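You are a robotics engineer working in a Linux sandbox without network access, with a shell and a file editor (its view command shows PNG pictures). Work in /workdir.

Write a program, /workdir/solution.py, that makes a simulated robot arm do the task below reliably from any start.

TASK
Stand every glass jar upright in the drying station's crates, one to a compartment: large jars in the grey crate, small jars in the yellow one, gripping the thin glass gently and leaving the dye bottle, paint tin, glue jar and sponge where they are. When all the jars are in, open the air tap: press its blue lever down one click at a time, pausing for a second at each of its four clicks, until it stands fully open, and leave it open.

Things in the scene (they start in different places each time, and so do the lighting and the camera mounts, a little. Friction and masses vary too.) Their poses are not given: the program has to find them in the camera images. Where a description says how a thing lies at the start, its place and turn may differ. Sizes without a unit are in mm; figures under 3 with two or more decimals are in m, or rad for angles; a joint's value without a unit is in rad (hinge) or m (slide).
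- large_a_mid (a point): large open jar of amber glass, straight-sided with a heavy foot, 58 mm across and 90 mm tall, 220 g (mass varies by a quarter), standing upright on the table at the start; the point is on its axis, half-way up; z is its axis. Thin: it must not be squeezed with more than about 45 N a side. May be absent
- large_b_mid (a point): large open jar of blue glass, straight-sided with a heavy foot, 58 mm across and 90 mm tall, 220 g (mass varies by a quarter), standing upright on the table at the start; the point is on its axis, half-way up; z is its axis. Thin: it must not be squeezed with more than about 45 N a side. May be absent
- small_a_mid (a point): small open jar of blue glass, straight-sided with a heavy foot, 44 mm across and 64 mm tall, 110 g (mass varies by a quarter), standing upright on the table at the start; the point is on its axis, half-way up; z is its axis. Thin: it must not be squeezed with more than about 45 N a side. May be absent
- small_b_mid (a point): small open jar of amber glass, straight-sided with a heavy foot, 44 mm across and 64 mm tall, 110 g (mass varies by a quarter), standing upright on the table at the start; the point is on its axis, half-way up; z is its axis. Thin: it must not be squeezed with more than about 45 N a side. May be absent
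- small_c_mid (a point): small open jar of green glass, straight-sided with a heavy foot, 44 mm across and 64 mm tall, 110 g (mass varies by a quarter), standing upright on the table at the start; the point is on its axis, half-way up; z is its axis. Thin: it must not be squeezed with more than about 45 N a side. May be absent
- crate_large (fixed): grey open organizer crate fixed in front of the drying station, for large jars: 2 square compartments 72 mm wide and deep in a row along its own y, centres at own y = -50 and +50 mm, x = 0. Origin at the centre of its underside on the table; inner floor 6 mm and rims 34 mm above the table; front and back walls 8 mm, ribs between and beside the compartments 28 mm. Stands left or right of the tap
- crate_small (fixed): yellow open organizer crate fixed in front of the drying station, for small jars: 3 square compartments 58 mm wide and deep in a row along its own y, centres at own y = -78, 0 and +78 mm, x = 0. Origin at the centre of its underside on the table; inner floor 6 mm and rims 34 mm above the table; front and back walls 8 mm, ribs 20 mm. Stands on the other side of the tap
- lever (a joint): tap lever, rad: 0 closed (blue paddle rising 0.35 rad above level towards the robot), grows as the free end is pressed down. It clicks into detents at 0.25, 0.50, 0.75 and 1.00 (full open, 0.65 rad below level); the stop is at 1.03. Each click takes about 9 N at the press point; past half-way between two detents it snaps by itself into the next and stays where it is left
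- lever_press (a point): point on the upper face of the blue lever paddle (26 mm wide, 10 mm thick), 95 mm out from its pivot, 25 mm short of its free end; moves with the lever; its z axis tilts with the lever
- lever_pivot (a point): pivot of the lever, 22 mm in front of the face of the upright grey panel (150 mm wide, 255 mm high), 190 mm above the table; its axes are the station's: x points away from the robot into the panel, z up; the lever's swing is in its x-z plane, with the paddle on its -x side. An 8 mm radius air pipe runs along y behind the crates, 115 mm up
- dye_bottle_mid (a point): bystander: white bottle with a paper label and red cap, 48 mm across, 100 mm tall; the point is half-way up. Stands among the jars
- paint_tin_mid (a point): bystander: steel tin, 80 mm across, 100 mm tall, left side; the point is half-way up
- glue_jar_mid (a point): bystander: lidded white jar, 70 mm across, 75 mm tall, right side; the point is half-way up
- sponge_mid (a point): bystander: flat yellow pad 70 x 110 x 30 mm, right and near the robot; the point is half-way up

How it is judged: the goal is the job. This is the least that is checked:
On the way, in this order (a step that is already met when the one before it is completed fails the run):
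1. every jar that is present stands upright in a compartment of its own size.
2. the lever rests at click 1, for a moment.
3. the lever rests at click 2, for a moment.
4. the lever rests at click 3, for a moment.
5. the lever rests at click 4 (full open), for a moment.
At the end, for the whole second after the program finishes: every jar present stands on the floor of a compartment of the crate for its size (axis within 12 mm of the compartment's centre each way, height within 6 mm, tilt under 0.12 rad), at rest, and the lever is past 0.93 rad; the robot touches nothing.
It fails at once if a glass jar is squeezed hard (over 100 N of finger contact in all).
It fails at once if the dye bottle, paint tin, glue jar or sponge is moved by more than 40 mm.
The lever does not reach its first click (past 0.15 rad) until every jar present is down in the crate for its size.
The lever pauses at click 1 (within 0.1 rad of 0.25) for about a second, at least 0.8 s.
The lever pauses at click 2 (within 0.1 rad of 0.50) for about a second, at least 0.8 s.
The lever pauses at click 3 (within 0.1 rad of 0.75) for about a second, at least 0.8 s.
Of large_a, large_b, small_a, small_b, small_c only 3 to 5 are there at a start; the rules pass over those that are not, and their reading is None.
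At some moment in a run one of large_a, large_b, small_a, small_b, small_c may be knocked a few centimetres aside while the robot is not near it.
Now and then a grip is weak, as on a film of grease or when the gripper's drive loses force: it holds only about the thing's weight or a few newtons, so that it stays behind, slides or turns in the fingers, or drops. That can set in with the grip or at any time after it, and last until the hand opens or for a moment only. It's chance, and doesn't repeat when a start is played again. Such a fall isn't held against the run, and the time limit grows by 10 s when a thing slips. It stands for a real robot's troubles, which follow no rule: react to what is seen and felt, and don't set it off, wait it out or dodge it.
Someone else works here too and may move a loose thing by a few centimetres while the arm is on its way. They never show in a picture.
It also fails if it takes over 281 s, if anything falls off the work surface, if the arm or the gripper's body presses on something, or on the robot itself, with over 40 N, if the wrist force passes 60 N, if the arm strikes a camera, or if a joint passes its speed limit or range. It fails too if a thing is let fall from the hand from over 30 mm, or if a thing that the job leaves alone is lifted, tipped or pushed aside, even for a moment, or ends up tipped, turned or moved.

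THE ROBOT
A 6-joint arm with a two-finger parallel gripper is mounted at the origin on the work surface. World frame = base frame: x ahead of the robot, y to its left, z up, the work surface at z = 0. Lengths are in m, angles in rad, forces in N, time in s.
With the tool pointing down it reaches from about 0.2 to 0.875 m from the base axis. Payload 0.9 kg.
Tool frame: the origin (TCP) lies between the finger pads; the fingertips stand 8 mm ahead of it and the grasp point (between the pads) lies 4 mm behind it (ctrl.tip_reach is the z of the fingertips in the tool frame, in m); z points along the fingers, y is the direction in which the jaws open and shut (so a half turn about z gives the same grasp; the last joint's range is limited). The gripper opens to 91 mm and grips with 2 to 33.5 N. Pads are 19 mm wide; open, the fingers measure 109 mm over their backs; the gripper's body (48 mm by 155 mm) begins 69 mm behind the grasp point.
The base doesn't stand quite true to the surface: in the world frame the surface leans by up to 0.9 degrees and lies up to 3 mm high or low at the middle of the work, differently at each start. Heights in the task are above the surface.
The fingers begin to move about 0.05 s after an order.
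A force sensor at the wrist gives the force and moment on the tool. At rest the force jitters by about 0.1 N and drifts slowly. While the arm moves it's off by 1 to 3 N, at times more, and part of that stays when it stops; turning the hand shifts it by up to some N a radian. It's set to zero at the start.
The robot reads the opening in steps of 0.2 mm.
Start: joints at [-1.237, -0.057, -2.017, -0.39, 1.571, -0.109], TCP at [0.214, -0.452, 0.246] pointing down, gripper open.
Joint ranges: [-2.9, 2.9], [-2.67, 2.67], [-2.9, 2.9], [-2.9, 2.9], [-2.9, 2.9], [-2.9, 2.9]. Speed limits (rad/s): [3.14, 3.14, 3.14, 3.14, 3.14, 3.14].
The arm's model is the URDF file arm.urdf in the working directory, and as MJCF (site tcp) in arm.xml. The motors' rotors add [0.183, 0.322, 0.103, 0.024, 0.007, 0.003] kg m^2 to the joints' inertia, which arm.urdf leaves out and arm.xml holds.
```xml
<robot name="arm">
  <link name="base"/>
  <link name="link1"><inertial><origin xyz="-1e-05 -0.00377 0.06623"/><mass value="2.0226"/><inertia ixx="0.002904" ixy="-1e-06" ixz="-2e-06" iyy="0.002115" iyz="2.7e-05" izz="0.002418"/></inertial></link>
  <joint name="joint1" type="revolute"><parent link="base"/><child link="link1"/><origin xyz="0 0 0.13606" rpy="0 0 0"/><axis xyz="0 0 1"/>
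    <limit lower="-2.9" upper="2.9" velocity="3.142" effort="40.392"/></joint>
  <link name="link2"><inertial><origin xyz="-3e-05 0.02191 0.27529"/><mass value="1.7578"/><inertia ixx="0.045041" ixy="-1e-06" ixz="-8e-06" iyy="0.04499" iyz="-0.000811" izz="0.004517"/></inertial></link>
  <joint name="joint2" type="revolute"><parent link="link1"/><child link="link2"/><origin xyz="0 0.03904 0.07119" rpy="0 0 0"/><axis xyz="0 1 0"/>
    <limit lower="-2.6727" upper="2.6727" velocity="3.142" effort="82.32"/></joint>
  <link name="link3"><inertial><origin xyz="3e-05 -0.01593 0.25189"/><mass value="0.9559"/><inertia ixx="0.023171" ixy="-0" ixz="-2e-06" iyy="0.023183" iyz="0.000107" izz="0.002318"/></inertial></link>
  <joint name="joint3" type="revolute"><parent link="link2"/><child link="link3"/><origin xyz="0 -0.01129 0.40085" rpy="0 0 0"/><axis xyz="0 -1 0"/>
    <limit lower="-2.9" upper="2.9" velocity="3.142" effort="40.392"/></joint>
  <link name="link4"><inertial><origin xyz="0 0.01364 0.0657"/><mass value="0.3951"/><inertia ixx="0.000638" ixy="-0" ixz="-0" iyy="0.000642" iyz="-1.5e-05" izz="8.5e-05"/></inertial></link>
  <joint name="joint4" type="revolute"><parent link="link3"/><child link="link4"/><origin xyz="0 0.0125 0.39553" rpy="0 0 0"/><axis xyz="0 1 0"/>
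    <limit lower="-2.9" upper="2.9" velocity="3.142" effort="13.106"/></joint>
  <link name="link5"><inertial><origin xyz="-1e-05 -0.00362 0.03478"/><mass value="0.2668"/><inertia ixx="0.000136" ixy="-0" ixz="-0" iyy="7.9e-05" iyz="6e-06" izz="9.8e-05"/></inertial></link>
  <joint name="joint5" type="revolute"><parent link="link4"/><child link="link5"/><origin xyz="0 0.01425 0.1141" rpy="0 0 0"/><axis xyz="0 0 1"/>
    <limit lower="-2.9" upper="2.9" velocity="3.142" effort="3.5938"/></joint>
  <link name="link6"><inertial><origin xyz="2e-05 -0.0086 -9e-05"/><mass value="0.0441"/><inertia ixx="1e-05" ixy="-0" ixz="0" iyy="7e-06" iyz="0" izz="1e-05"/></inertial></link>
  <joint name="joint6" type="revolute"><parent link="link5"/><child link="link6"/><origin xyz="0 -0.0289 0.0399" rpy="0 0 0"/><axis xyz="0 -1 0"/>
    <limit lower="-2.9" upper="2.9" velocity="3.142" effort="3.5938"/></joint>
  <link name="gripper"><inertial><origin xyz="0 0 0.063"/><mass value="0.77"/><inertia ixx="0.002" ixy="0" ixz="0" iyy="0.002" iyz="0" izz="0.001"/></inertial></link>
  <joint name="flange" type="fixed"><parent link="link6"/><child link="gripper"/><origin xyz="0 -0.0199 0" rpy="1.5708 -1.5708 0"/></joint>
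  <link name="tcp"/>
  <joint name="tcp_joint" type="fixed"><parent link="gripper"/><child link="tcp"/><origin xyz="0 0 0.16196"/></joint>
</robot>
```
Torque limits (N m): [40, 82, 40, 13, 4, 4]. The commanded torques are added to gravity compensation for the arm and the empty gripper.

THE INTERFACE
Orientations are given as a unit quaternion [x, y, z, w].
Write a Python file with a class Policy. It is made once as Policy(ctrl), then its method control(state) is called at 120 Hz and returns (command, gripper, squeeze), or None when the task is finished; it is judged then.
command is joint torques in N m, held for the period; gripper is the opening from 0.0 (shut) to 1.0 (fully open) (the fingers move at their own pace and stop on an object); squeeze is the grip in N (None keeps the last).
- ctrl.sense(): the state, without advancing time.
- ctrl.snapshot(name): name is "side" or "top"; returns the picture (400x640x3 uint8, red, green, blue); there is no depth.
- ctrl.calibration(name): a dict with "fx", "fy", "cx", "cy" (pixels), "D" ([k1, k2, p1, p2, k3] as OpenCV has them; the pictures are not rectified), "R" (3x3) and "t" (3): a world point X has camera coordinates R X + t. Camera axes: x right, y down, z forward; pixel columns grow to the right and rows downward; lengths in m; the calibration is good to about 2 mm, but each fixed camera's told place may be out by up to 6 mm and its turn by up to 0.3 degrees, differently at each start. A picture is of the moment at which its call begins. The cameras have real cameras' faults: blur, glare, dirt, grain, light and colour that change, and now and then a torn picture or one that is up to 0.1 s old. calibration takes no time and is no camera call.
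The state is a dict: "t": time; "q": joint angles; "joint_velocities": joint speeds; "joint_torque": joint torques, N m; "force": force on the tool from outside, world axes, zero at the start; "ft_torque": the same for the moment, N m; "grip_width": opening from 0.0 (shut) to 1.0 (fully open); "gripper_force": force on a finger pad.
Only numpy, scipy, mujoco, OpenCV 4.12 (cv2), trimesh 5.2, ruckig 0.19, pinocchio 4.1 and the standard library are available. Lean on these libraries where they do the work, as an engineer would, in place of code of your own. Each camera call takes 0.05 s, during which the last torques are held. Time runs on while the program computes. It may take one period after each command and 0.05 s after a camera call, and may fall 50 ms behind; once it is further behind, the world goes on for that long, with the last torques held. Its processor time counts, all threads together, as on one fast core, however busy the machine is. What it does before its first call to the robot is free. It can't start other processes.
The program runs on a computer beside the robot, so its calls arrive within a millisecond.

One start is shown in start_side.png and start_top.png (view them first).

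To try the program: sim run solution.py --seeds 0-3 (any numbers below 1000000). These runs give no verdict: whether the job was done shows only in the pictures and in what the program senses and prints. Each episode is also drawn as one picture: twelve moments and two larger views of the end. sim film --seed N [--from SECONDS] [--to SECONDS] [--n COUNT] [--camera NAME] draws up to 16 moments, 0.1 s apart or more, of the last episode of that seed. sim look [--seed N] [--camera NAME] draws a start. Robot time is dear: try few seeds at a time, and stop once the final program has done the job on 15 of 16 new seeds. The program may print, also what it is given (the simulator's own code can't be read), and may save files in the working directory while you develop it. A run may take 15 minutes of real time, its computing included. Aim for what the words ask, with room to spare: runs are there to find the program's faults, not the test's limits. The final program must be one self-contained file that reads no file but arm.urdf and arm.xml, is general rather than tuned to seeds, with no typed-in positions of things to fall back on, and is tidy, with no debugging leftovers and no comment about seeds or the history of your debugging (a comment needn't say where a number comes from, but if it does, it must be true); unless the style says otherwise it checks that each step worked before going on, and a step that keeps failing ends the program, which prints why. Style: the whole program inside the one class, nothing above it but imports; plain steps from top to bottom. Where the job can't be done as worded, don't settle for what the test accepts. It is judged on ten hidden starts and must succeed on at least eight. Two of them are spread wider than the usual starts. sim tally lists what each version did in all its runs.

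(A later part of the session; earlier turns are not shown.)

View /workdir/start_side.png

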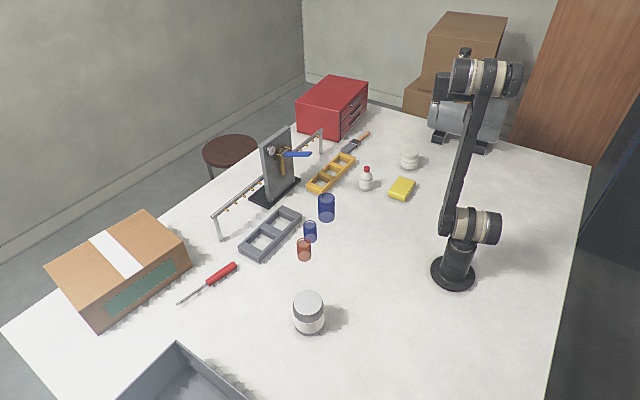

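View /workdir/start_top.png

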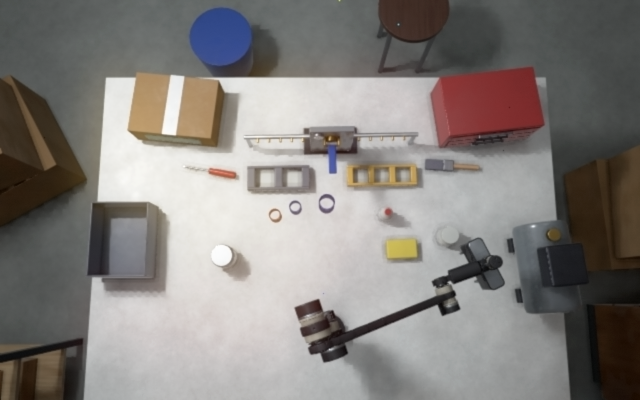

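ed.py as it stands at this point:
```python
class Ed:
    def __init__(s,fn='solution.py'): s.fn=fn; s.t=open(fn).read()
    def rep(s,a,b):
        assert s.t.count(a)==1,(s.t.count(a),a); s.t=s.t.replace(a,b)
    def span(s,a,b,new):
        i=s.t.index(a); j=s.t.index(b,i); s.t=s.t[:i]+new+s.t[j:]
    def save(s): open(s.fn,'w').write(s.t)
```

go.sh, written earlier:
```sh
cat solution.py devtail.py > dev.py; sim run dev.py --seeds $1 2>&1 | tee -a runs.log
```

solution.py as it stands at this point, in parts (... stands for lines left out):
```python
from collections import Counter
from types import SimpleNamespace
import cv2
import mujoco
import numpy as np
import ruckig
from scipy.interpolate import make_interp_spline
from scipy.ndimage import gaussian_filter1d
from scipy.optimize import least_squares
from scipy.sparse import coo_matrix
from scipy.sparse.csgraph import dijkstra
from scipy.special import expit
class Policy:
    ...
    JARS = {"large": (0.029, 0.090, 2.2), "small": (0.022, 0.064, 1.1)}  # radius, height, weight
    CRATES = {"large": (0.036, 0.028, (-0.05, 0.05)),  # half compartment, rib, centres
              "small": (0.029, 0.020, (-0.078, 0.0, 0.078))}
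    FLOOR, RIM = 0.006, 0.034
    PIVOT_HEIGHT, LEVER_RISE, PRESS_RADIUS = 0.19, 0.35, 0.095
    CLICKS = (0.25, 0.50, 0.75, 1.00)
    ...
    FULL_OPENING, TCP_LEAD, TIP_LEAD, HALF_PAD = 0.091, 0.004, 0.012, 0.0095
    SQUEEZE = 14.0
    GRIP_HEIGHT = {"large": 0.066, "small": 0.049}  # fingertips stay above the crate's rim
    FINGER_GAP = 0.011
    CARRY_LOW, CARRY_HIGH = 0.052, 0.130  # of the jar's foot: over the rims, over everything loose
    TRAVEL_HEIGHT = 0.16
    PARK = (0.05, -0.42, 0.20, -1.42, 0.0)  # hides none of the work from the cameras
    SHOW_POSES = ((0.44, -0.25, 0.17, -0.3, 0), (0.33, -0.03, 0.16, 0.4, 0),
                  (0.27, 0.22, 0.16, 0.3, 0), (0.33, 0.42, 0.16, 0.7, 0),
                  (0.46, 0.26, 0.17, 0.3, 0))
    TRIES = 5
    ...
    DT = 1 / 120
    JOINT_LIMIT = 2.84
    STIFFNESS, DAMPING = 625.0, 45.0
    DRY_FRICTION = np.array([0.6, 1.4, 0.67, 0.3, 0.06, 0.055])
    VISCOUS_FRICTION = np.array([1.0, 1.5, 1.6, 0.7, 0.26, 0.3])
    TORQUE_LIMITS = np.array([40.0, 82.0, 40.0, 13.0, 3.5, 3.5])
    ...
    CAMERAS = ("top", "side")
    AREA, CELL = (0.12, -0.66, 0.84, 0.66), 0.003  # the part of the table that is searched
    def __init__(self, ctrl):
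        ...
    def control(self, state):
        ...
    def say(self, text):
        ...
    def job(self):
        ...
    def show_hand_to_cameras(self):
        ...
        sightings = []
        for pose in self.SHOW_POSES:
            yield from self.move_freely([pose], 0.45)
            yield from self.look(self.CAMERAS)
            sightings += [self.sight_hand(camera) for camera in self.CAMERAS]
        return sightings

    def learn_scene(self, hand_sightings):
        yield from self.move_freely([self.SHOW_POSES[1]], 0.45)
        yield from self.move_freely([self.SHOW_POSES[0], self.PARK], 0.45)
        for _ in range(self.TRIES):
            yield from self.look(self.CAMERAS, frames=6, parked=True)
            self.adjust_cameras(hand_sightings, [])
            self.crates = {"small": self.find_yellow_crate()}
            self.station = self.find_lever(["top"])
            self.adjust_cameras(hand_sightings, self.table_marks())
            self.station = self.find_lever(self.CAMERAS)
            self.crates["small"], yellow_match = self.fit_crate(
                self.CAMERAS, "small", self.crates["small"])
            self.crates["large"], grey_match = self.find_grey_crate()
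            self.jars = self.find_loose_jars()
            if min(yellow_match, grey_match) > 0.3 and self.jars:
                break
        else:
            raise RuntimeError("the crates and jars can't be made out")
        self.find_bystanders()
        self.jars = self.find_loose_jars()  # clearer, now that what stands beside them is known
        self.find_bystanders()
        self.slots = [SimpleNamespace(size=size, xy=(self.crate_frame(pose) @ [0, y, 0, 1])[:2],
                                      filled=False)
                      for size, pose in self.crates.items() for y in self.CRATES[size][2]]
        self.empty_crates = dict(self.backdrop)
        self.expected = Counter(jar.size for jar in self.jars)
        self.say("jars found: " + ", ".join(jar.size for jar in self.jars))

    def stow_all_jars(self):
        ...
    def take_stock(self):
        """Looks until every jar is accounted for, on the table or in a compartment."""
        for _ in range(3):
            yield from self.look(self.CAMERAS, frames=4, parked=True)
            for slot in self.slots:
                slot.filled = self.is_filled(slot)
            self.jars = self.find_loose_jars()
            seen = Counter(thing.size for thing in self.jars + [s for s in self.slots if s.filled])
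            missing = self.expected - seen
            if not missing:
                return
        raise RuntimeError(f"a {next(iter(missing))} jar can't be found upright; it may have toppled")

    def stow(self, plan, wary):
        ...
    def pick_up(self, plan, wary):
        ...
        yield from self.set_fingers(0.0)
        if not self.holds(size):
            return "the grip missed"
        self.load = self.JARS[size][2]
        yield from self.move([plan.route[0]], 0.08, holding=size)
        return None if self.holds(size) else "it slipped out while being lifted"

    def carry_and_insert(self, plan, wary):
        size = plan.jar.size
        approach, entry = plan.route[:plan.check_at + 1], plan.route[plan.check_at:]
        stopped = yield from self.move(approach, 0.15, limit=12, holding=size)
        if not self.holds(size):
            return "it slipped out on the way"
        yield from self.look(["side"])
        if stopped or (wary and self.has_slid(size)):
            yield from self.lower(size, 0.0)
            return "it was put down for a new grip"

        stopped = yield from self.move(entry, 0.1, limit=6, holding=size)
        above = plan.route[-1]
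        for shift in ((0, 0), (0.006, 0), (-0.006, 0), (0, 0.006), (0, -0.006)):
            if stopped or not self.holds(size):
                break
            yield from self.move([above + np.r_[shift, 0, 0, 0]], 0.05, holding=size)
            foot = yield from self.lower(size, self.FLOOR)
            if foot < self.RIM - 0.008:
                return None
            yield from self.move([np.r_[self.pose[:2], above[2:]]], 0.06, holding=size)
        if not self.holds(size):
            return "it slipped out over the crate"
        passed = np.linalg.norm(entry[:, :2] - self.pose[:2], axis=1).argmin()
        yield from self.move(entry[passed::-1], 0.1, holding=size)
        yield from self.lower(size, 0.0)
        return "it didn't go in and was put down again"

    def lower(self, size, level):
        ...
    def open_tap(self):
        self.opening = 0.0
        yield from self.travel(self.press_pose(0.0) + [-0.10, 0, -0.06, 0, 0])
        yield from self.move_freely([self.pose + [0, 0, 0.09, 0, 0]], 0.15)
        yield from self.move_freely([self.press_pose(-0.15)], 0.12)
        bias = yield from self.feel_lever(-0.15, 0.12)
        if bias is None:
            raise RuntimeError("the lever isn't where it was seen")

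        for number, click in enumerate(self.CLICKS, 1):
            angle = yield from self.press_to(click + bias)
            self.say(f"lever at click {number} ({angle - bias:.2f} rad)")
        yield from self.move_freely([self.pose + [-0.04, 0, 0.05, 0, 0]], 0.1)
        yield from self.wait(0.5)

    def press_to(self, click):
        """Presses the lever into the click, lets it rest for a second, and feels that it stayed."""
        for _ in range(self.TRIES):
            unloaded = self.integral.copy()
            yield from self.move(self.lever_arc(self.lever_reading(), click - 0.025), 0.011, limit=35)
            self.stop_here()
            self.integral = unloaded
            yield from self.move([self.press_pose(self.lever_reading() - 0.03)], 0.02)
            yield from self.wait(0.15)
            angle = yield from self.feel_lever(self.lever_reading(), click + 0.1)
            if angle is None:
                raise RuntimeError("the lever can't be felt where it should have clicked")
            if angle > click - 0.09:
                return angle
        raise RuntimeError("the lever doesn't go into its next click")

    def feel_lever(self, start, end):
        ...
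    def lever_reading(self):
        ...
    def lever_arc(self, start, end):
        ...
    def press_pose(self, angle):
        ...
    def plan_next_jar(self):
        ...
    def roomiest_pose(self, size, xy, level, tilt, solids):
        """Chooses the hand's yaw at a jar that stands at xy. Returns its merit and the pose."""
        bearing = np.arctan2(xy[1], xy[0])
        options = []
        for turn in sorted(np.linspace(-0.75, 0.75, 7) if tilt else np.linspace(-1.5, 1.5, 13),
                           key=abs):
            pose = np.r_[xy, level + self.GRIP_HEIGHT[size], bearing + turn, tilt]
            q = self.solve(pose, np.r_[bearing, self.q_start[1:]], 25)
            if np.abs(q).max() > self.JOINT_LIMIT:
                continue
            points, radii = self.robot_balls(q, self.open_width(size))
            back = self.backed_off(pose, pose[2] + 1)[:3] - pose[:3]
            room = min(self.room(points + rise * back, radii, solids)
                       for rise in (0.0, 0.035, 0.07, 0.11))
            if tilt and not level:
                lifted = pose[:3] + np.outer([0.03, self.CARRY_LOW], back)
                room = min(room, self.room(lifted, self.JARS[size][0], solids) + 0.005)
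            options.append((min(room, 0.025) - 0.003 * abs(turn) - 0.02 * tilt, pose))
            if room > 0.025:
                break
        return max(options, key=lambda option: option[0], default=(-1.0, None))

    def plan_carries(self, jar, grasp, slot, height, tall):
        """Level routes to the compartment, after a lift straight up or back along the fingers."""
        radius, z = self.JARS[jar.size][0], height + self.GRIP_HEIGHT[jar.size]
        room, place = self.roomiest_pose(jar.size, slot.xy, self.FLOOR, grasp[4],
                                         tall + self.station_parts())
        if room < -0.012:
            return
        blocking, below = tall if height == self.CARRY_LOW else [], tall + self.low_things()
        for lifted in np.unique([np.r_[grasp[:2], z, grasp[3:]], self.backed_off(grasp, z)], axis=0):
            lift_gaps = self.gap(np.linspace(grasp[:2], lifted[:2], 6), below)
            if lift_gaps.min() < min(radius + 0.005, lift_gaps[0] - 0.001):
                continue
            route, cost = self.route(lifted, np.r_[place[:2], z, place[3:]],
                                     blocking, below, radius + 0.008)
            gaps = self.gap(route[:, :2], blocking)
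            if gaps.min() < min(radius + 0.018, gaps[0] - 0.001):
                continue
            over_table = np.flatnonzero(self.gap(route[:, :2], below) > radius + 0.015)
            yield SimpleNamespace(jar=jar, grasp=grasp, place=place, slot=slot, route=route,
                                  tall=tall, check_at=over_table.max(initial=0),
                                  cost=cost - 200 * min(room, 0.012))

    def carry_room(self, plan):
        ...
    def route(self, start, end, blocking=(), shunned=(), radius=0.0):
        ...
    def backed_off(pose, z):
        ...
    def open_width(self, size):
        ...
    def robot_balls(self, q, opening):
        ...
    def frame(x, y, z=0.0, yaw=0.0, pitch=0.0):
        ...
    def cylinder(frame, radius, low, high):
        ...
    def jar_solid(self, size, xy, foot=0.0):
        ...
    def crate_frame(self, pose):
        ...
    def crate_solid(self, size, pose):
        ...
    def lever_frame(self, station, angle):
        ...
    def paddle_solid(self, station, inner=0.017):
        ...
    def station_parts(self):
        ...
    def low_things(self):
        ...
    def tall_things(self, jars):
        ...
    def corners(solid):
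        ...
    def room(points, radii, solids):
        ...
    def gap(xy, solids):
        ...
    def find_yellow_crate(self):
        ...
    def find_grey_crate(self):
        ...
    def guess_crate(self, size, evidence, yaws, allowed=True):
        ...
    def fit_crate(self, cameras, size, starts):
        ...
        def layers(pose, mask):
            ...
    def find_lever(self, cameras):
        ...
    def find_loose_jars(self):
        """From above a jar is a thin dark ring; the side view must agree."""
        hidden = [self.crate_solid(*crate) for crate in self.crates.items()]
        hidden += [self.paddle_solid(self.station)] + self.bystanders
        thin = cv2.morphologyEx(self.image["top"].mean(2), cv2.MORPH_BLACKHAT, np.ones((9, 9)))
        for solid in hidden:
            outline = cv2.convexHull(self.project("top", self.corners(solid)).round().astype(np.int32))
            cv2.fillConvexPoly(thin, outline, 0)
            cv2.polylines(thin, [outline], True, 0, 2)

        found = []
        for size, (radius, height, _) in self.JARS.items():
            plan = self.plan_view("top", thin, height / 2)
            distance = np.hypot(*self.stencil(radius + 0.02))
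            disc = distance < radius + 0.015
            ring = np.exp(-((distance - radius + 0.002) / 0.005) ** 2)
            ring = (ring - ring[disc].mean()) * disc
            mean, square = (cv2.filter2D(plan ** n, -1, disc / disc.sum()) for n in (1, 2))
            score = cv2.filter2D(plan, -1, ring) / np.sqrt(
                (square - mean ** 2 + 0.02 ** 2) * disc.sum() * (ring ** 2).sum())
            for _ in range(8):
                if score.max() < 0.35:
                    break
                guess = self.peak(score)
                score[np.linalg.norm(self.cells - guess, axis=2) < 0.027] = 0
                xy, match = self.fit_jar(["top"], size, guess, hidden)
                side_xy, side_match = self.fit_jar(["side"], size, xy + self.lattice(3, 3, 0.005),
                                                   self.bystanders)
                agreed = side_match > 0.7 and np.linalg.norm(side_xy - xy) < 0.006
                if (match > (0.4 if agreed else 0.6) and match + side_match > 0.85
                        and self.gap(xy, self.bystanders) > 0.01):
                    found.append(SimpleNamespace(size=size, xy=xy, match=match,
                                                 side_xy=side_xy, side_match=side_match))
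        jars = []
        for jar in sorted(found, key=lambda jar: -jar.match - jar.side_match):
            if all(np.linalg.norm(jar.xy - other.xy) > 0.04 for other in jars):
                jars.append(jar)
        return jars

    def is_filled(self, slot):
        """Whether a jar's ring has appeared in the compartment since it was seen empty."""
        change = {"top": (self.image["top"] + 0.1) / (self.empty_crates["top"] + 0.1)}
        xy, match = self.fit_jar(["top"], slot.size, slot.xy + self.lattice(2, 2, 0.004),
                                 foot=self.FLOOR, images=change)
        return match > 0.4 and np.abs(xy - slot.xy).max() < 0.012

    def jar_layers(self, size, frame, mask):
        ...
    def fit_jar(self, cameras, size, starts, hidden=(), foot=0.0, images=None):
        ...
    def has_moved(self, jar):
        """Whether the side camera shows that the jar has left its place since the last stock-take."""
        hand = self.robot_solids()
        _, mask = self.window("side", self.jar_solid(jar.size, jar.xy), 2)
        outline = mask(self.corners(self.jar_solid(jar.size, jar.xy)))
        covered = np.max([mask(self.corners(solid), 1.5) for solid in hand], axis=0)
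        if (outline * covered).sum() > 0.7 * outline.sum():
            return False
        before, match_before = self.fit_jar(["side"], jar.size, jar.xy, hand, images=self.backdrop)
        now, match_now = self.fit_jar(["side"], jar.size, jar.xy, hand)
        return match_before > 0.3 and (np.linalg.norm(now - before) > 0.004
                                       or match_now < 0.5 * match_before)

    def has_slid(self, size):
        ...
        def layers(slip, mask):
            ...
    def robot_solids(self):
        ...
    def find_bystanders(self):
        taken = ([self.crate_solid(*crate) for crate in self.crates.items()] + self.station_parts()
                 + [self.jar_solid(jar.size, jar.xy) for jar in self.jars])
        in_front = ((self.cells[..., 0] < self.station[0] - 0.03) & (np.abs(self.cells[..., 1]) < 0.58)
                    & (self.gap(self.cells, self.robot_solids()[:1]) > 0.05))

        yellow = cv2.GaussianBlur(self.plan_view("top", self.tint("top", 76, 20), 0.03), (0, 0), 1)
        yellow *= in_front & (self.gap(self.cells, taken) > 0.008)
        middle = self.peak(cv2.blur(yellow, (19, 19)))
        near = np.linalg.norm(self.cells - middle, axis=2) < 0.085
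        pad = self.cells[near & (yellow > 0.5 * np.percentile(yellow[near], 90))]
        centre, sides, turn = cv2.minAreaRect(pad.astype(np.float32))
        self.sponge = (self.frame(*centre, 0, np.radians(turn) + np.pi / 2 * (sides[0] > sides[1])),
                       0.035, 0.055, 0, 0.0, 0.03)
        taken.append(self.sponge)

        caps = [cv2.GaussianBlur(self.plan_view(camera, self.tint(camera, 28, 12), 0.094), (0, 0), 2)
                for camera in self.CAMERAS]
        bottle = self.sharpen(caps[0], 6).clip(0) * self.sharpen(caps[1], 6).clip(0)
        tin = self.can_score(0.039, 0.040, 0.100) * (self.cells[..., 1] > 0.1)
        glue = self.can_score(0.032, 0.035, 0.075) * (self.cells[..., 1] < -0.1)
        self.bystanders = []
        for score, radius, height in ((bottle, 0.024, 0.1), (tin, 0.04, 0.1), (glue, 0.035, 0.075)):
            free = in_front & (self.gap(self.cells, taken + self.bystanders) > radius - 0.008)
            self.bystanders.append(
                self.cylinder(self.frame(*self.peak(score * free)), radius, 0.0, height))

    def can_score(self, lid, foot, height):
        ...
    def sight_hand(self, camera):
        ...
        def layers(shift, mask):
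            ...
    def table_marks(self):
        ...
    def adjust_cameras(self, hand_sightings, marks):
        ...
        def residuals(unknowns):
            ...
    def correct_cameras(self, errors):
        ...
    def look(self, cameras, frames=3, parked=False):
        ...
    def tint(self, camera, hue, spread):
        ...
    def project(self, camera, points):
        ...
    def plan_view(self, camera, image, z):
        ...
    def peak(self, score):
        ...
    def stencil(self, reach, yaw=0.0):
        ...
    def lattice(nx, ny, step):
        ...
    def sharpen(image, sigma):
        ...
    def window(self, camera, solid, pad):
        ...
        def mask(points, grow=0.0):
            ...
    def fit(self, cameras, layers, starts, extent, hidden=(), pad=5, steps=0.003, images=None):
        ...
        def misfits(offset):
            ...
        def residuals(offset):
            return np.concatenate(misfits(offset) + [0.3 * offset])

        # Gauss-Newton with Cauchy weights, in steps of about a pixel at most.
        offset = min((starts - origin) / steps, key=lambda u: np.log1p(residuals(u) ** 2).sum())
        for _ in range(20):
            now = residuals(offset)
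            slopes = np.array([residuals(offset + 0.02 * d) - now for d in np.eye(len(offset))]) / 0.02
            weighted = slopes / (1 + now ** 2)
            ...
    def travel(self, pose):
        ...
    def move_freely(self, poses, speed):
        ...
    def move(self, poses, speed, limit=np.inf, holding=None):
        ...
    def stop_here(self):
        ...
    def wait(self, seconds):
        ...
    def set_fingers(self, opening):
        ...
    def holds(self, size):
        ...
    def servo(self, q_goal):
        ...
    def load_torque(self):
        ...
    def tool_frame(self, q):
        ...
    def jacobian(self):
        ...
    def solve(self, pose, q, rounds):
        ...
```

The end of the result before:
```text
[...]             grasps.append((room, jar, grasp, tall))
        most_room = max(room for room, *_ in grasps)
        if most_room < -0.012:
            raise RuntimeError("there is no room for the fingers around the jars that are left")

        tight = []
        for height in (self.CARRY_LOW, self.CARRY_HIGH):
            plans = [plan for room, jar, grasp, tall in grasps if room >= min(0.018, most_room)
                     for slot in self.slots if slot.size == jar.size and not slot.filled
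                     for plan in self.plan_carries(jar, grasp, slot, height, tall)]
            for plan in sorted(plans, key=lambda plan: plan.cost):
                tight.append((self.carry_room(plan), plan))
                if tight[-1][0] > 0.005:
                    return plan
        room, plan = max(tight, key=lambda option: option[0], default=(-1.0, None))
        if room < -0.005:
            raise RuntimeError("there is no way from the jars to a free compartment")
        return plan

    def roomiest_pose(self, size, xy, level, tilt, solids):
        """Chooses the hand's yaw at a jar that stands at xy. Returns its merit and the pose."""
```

```bash
cd /workdir; python - <<'E'
from ed import Ed
e=Ed()
e.span("            lift_gaps = self.gap(","            route, cost =","""            lift = np.linspace(grasp[:3], lifted[:3], 14)
            past_rims = lift[:, 2] - grasp[2] > self.RIM + 0.01
            gaps = np.where(past_rims, self.gap(lift[:, :2], tall), self.gap(lift[:, :2], below))
            if gaps.min() < min(radius + 0.004, gaps[0] - 0.001):
                continue
""")
e.rep("""            if foot < self.RIM - 0.008:
""","""            if foot < self.RIM - 0.008:
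                plan.slot.filled = True
""")
e.rep('''since it was seen empty."""''','''since it was seen empty.

        Less proof is asked where a jar has already been felt or seen to stand.
        """''')
e.rep("return match > 0.4 and np.abs(xy - slot.xy)","return match > (0.3 if slot.filled else 0.45) and np.abs(xy - slot.xy)")
e.rep("""jar can't be found upright; it may have toppled")""","""jar isn't seen upright; it may have toppled")""")
e.rep("""            yield from self.move(self.lever_arc(self.lever_reading(), click - 0.025), 0.011, limit=35)
""","""            arc = self.lever_arc(self.lever_reading(), click - 0.025)
            yield from self.move(arc, 0.011, limit=35)
""")
e.rep("""            outline = cv2.convexHull(self.project("top", self.corners(solid)).round().astype(np.int32))
""","""            pixels = self.project("top", self.corners(solid)).round().astype(np.int32)
            outline = cv2.convexHull(pixels)
""")
e.rep("Whether the side camera shows that the jar has left its place since the last stock-take.","Whether the side camera shows that the jar has moved since the last stock-take.")
e.rep("""        in_front = ((self.cells[..., 0] < self.station[0] - 0.03) & (np.abs(self.cells[..., 1]) < 0.58)
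""","""        x, y = self.cells.transpose(2, 0, 1)
        in_front = ((x < self.station[0] - 0.03) & (np.abs(y) < 0.58)
""")
e.rep("(self.cells[..., 1] > 0.1)","(y > 0.1)"); e.rep("(self.cells[..., 1] < -0.1)","(y < -0.1)")
e.rep("""            slopes = np.array([residuals(offset + 0.02 * d) - now for d in np.eye(len(offset))]) / 0.02
""","""            slopes = np.array([(residuals(offset + 0.02 * axis) - now) / 0.02
                               for axis in np.eye(len(offset))])
""")
e.rep('''        """Chooses the hand's yaw at a jar that stands at xy. Returns its merit and the pose."""''','''        """Chooses the hand's yaw at a jar that stands at xy, `level` above the table.

        Returns the room it has, less a little for turning and tilting, and the pose.
        """''')
e.rep("        bias = yield from self.feel_lever(-0.15, 0.12)","        bias = yield from self.feel_lever(-0.15, 0.12)  # what the closed lever reads by touch")
e.rep("    def learn_scene(self, hand_sightings):\n","    def learn_scene(self, hand_sightings):\n        \"\"\"Finishes the calibration and finds the station, the jars and the bystanders.\"\"\"\n")
e.rep("    def carry_and_insert(self, plan, wary):\n","    def carry_and_insert(self, plan, wary):\n        \"\"\"Carries the jar low, checks the grip short of the crate, and sets it in by feel.\"\"\"\n")
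e.save()
E
export OMP_NUM_THREADS=1 OPENBLAS_NUM_THREADS=1; for i in 1 2 3 4; do python t9.py $i > o9_$i.txt 2>&1 & done; wait; grep -h "FAIL\|room -\|Error" o9_*.txt; time sh go.sh 2,100-102 | grep -v "plan \|held\|foot"
```

```text
1 22 ['small t0.00 z0.10 room -1 go q 2.60 v 1.5 lift 46 6']
2 15 ["FAIL there is no way from the jars to a free compartment[('large', array([-0.096,  0.013]))]"]
3 12 ["FAIL there is no way from the jars to a free compartment[('small', array([-0.087, -0.022]))]"]
3 34 ['small t0.00 z0.10 room -2 lift q 2.56 v 1.4 lift 5 21']
4 13 ['large t0.45 z0.12 room -5 lift q 2.81 v 1.3 lift 5 44', 'small t0.30 z0.18 room 2 down q 2.63 v 1.4 lift 25 -5']
seed 2: ran (121.07 s, 7.56 s of it while the program computed)
  peaks (forces smoothed over 0.04 s; joint_speed as a share of its limit): {'wrist_N': 25.56, 'joint_speed': 0.52}; upsets: ['large_b was moved 19 mm at 6.7 s', 'small_c knocked at 55.0 s']
  printed:
      16.0 s  jars found: small, small, large, small
      39.4 s  small jar: stowed
      58.0 s     slot small 0.80 [-0.005  0.007]
      58.0 s  large jar: stowed
      78.7 s     slot small 0.81 [-0.005  0.007]
      78.7 s  small jar: stowed
      96.3 s     slot small 0.81 [-0.005  0.007]
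      96.3 s  small jar: stowed
     106.5 s  lever at click 1 (0.24 rad)
     109.7 s  lever at click 2 (0.48 rad)
     112.8 s  lever at click 3 (0.73 rad)
     116.1 s  lever at click 4 (0.98 rad)
     119.7 s     seen lever [0.99263444] 0.53
     119.7 s  done
    data/r_227136070.pkl
seed 100: ran (128.92 s, 8.64 s of it while the program computed)
  peaks (forces smoothed over 0.04 s; joint_speed as a share of its limit): {'wrist_N': 25.42, 'joint_speed': 0.52}; upsets: ['small_c knocked at 8.1 s']
  printed:
      16.0 s  jars found: small, small, large, small
      36.3 s  small jar: stowed
      54.6 s  large jar: stowed
      72.7 s  small jar: stowed
      86.3 s  small jar: it slipped out on the way
     104.0 s  small jar: stowed
     114.5 s  lever at click 1 (0.24 rad)
     117.7 s  lever at click 2 (0.49 rad)
     120.8 s  lever at click 3 (0.74 rad)
     124.0 s  lever at click 4 (0.99 rad)
     127.6 s     seen lever [1.01049808] 0.59
     127.6 s  done
    data/r_227163644.pkl
seed 101: ran (113.43 s, 6.52 s of it while the program computed)
  peaks (forces smoothed over 0.04 s; joint_speed as a share of its limit): {'wrist_N': 25.11, 'joint_speed': 0.52}; upsets: ['large_b knocked at 30.4 s']
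  printed:
      16.0 s  jars found: small, large, small
      39.1 s  small jar: stowed
      50.4 s  large jar: it slipped out while being lifted
      69.3 s  large jar: stowed
      88.9 s  small jar: stowed
      99.2 s  lever at click 1 (0.24 rad)
     102.4 s  lever at click 2 (0.48 rad)
     105.5 s  lever at click 3 (0.72 rad)
     108.5 s  lever at click 4 (0.97 rad)
     112.1 s     seen lever [0.94997613] 0.33
     112.1 s  done
    data/r_227136802.pkl
seed 102: ran (140.7 s, 8.1 s of it while the program computed)
  peaks (forces smoothed over 0.04 s; joint_speed as a share of its limit): {'wrist_N': 25.82, 'joint_speed': 0.52}; upsets: ['large_a was moved 26 mm at 5.1 s', 'small_a knocked at 10.8 s']
  printed:
      16.0 s  jars found: large, small, large, small, small
      38.1 s  large jar: stowed
      56.7 s  small jar: stowed
      76.9 s  small jar: stowed
      97.3 s  large jar: stowed
     115.9 s  small jar: stowed
     126.2 s  lever at click 1 (0.24 rad)
     129.4 s  lever at click 2 (0.48 rad)
     132.6 s  lever at click 3 (0.73 rad)
     135.8 s  lever at click 4 (0.98 rad)
     139.4 s     seen lever [0.95249825] 0.37
     139.4 s  done
    data/r_227159247.pkl
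seed 2 drawn, picture: /workdir/pics/film_66_2.png
seed 100 drawn, picture: /workdir/pics/film_66_100.png
seed 101 drawn, picture: /workdir/pics/film_66_101.png
seed 102 drawn, picture: /workdir/pics/film_66_102.png
4 run

real	2m59.586s
user	0m0.040s
sys	0m0.001s
```

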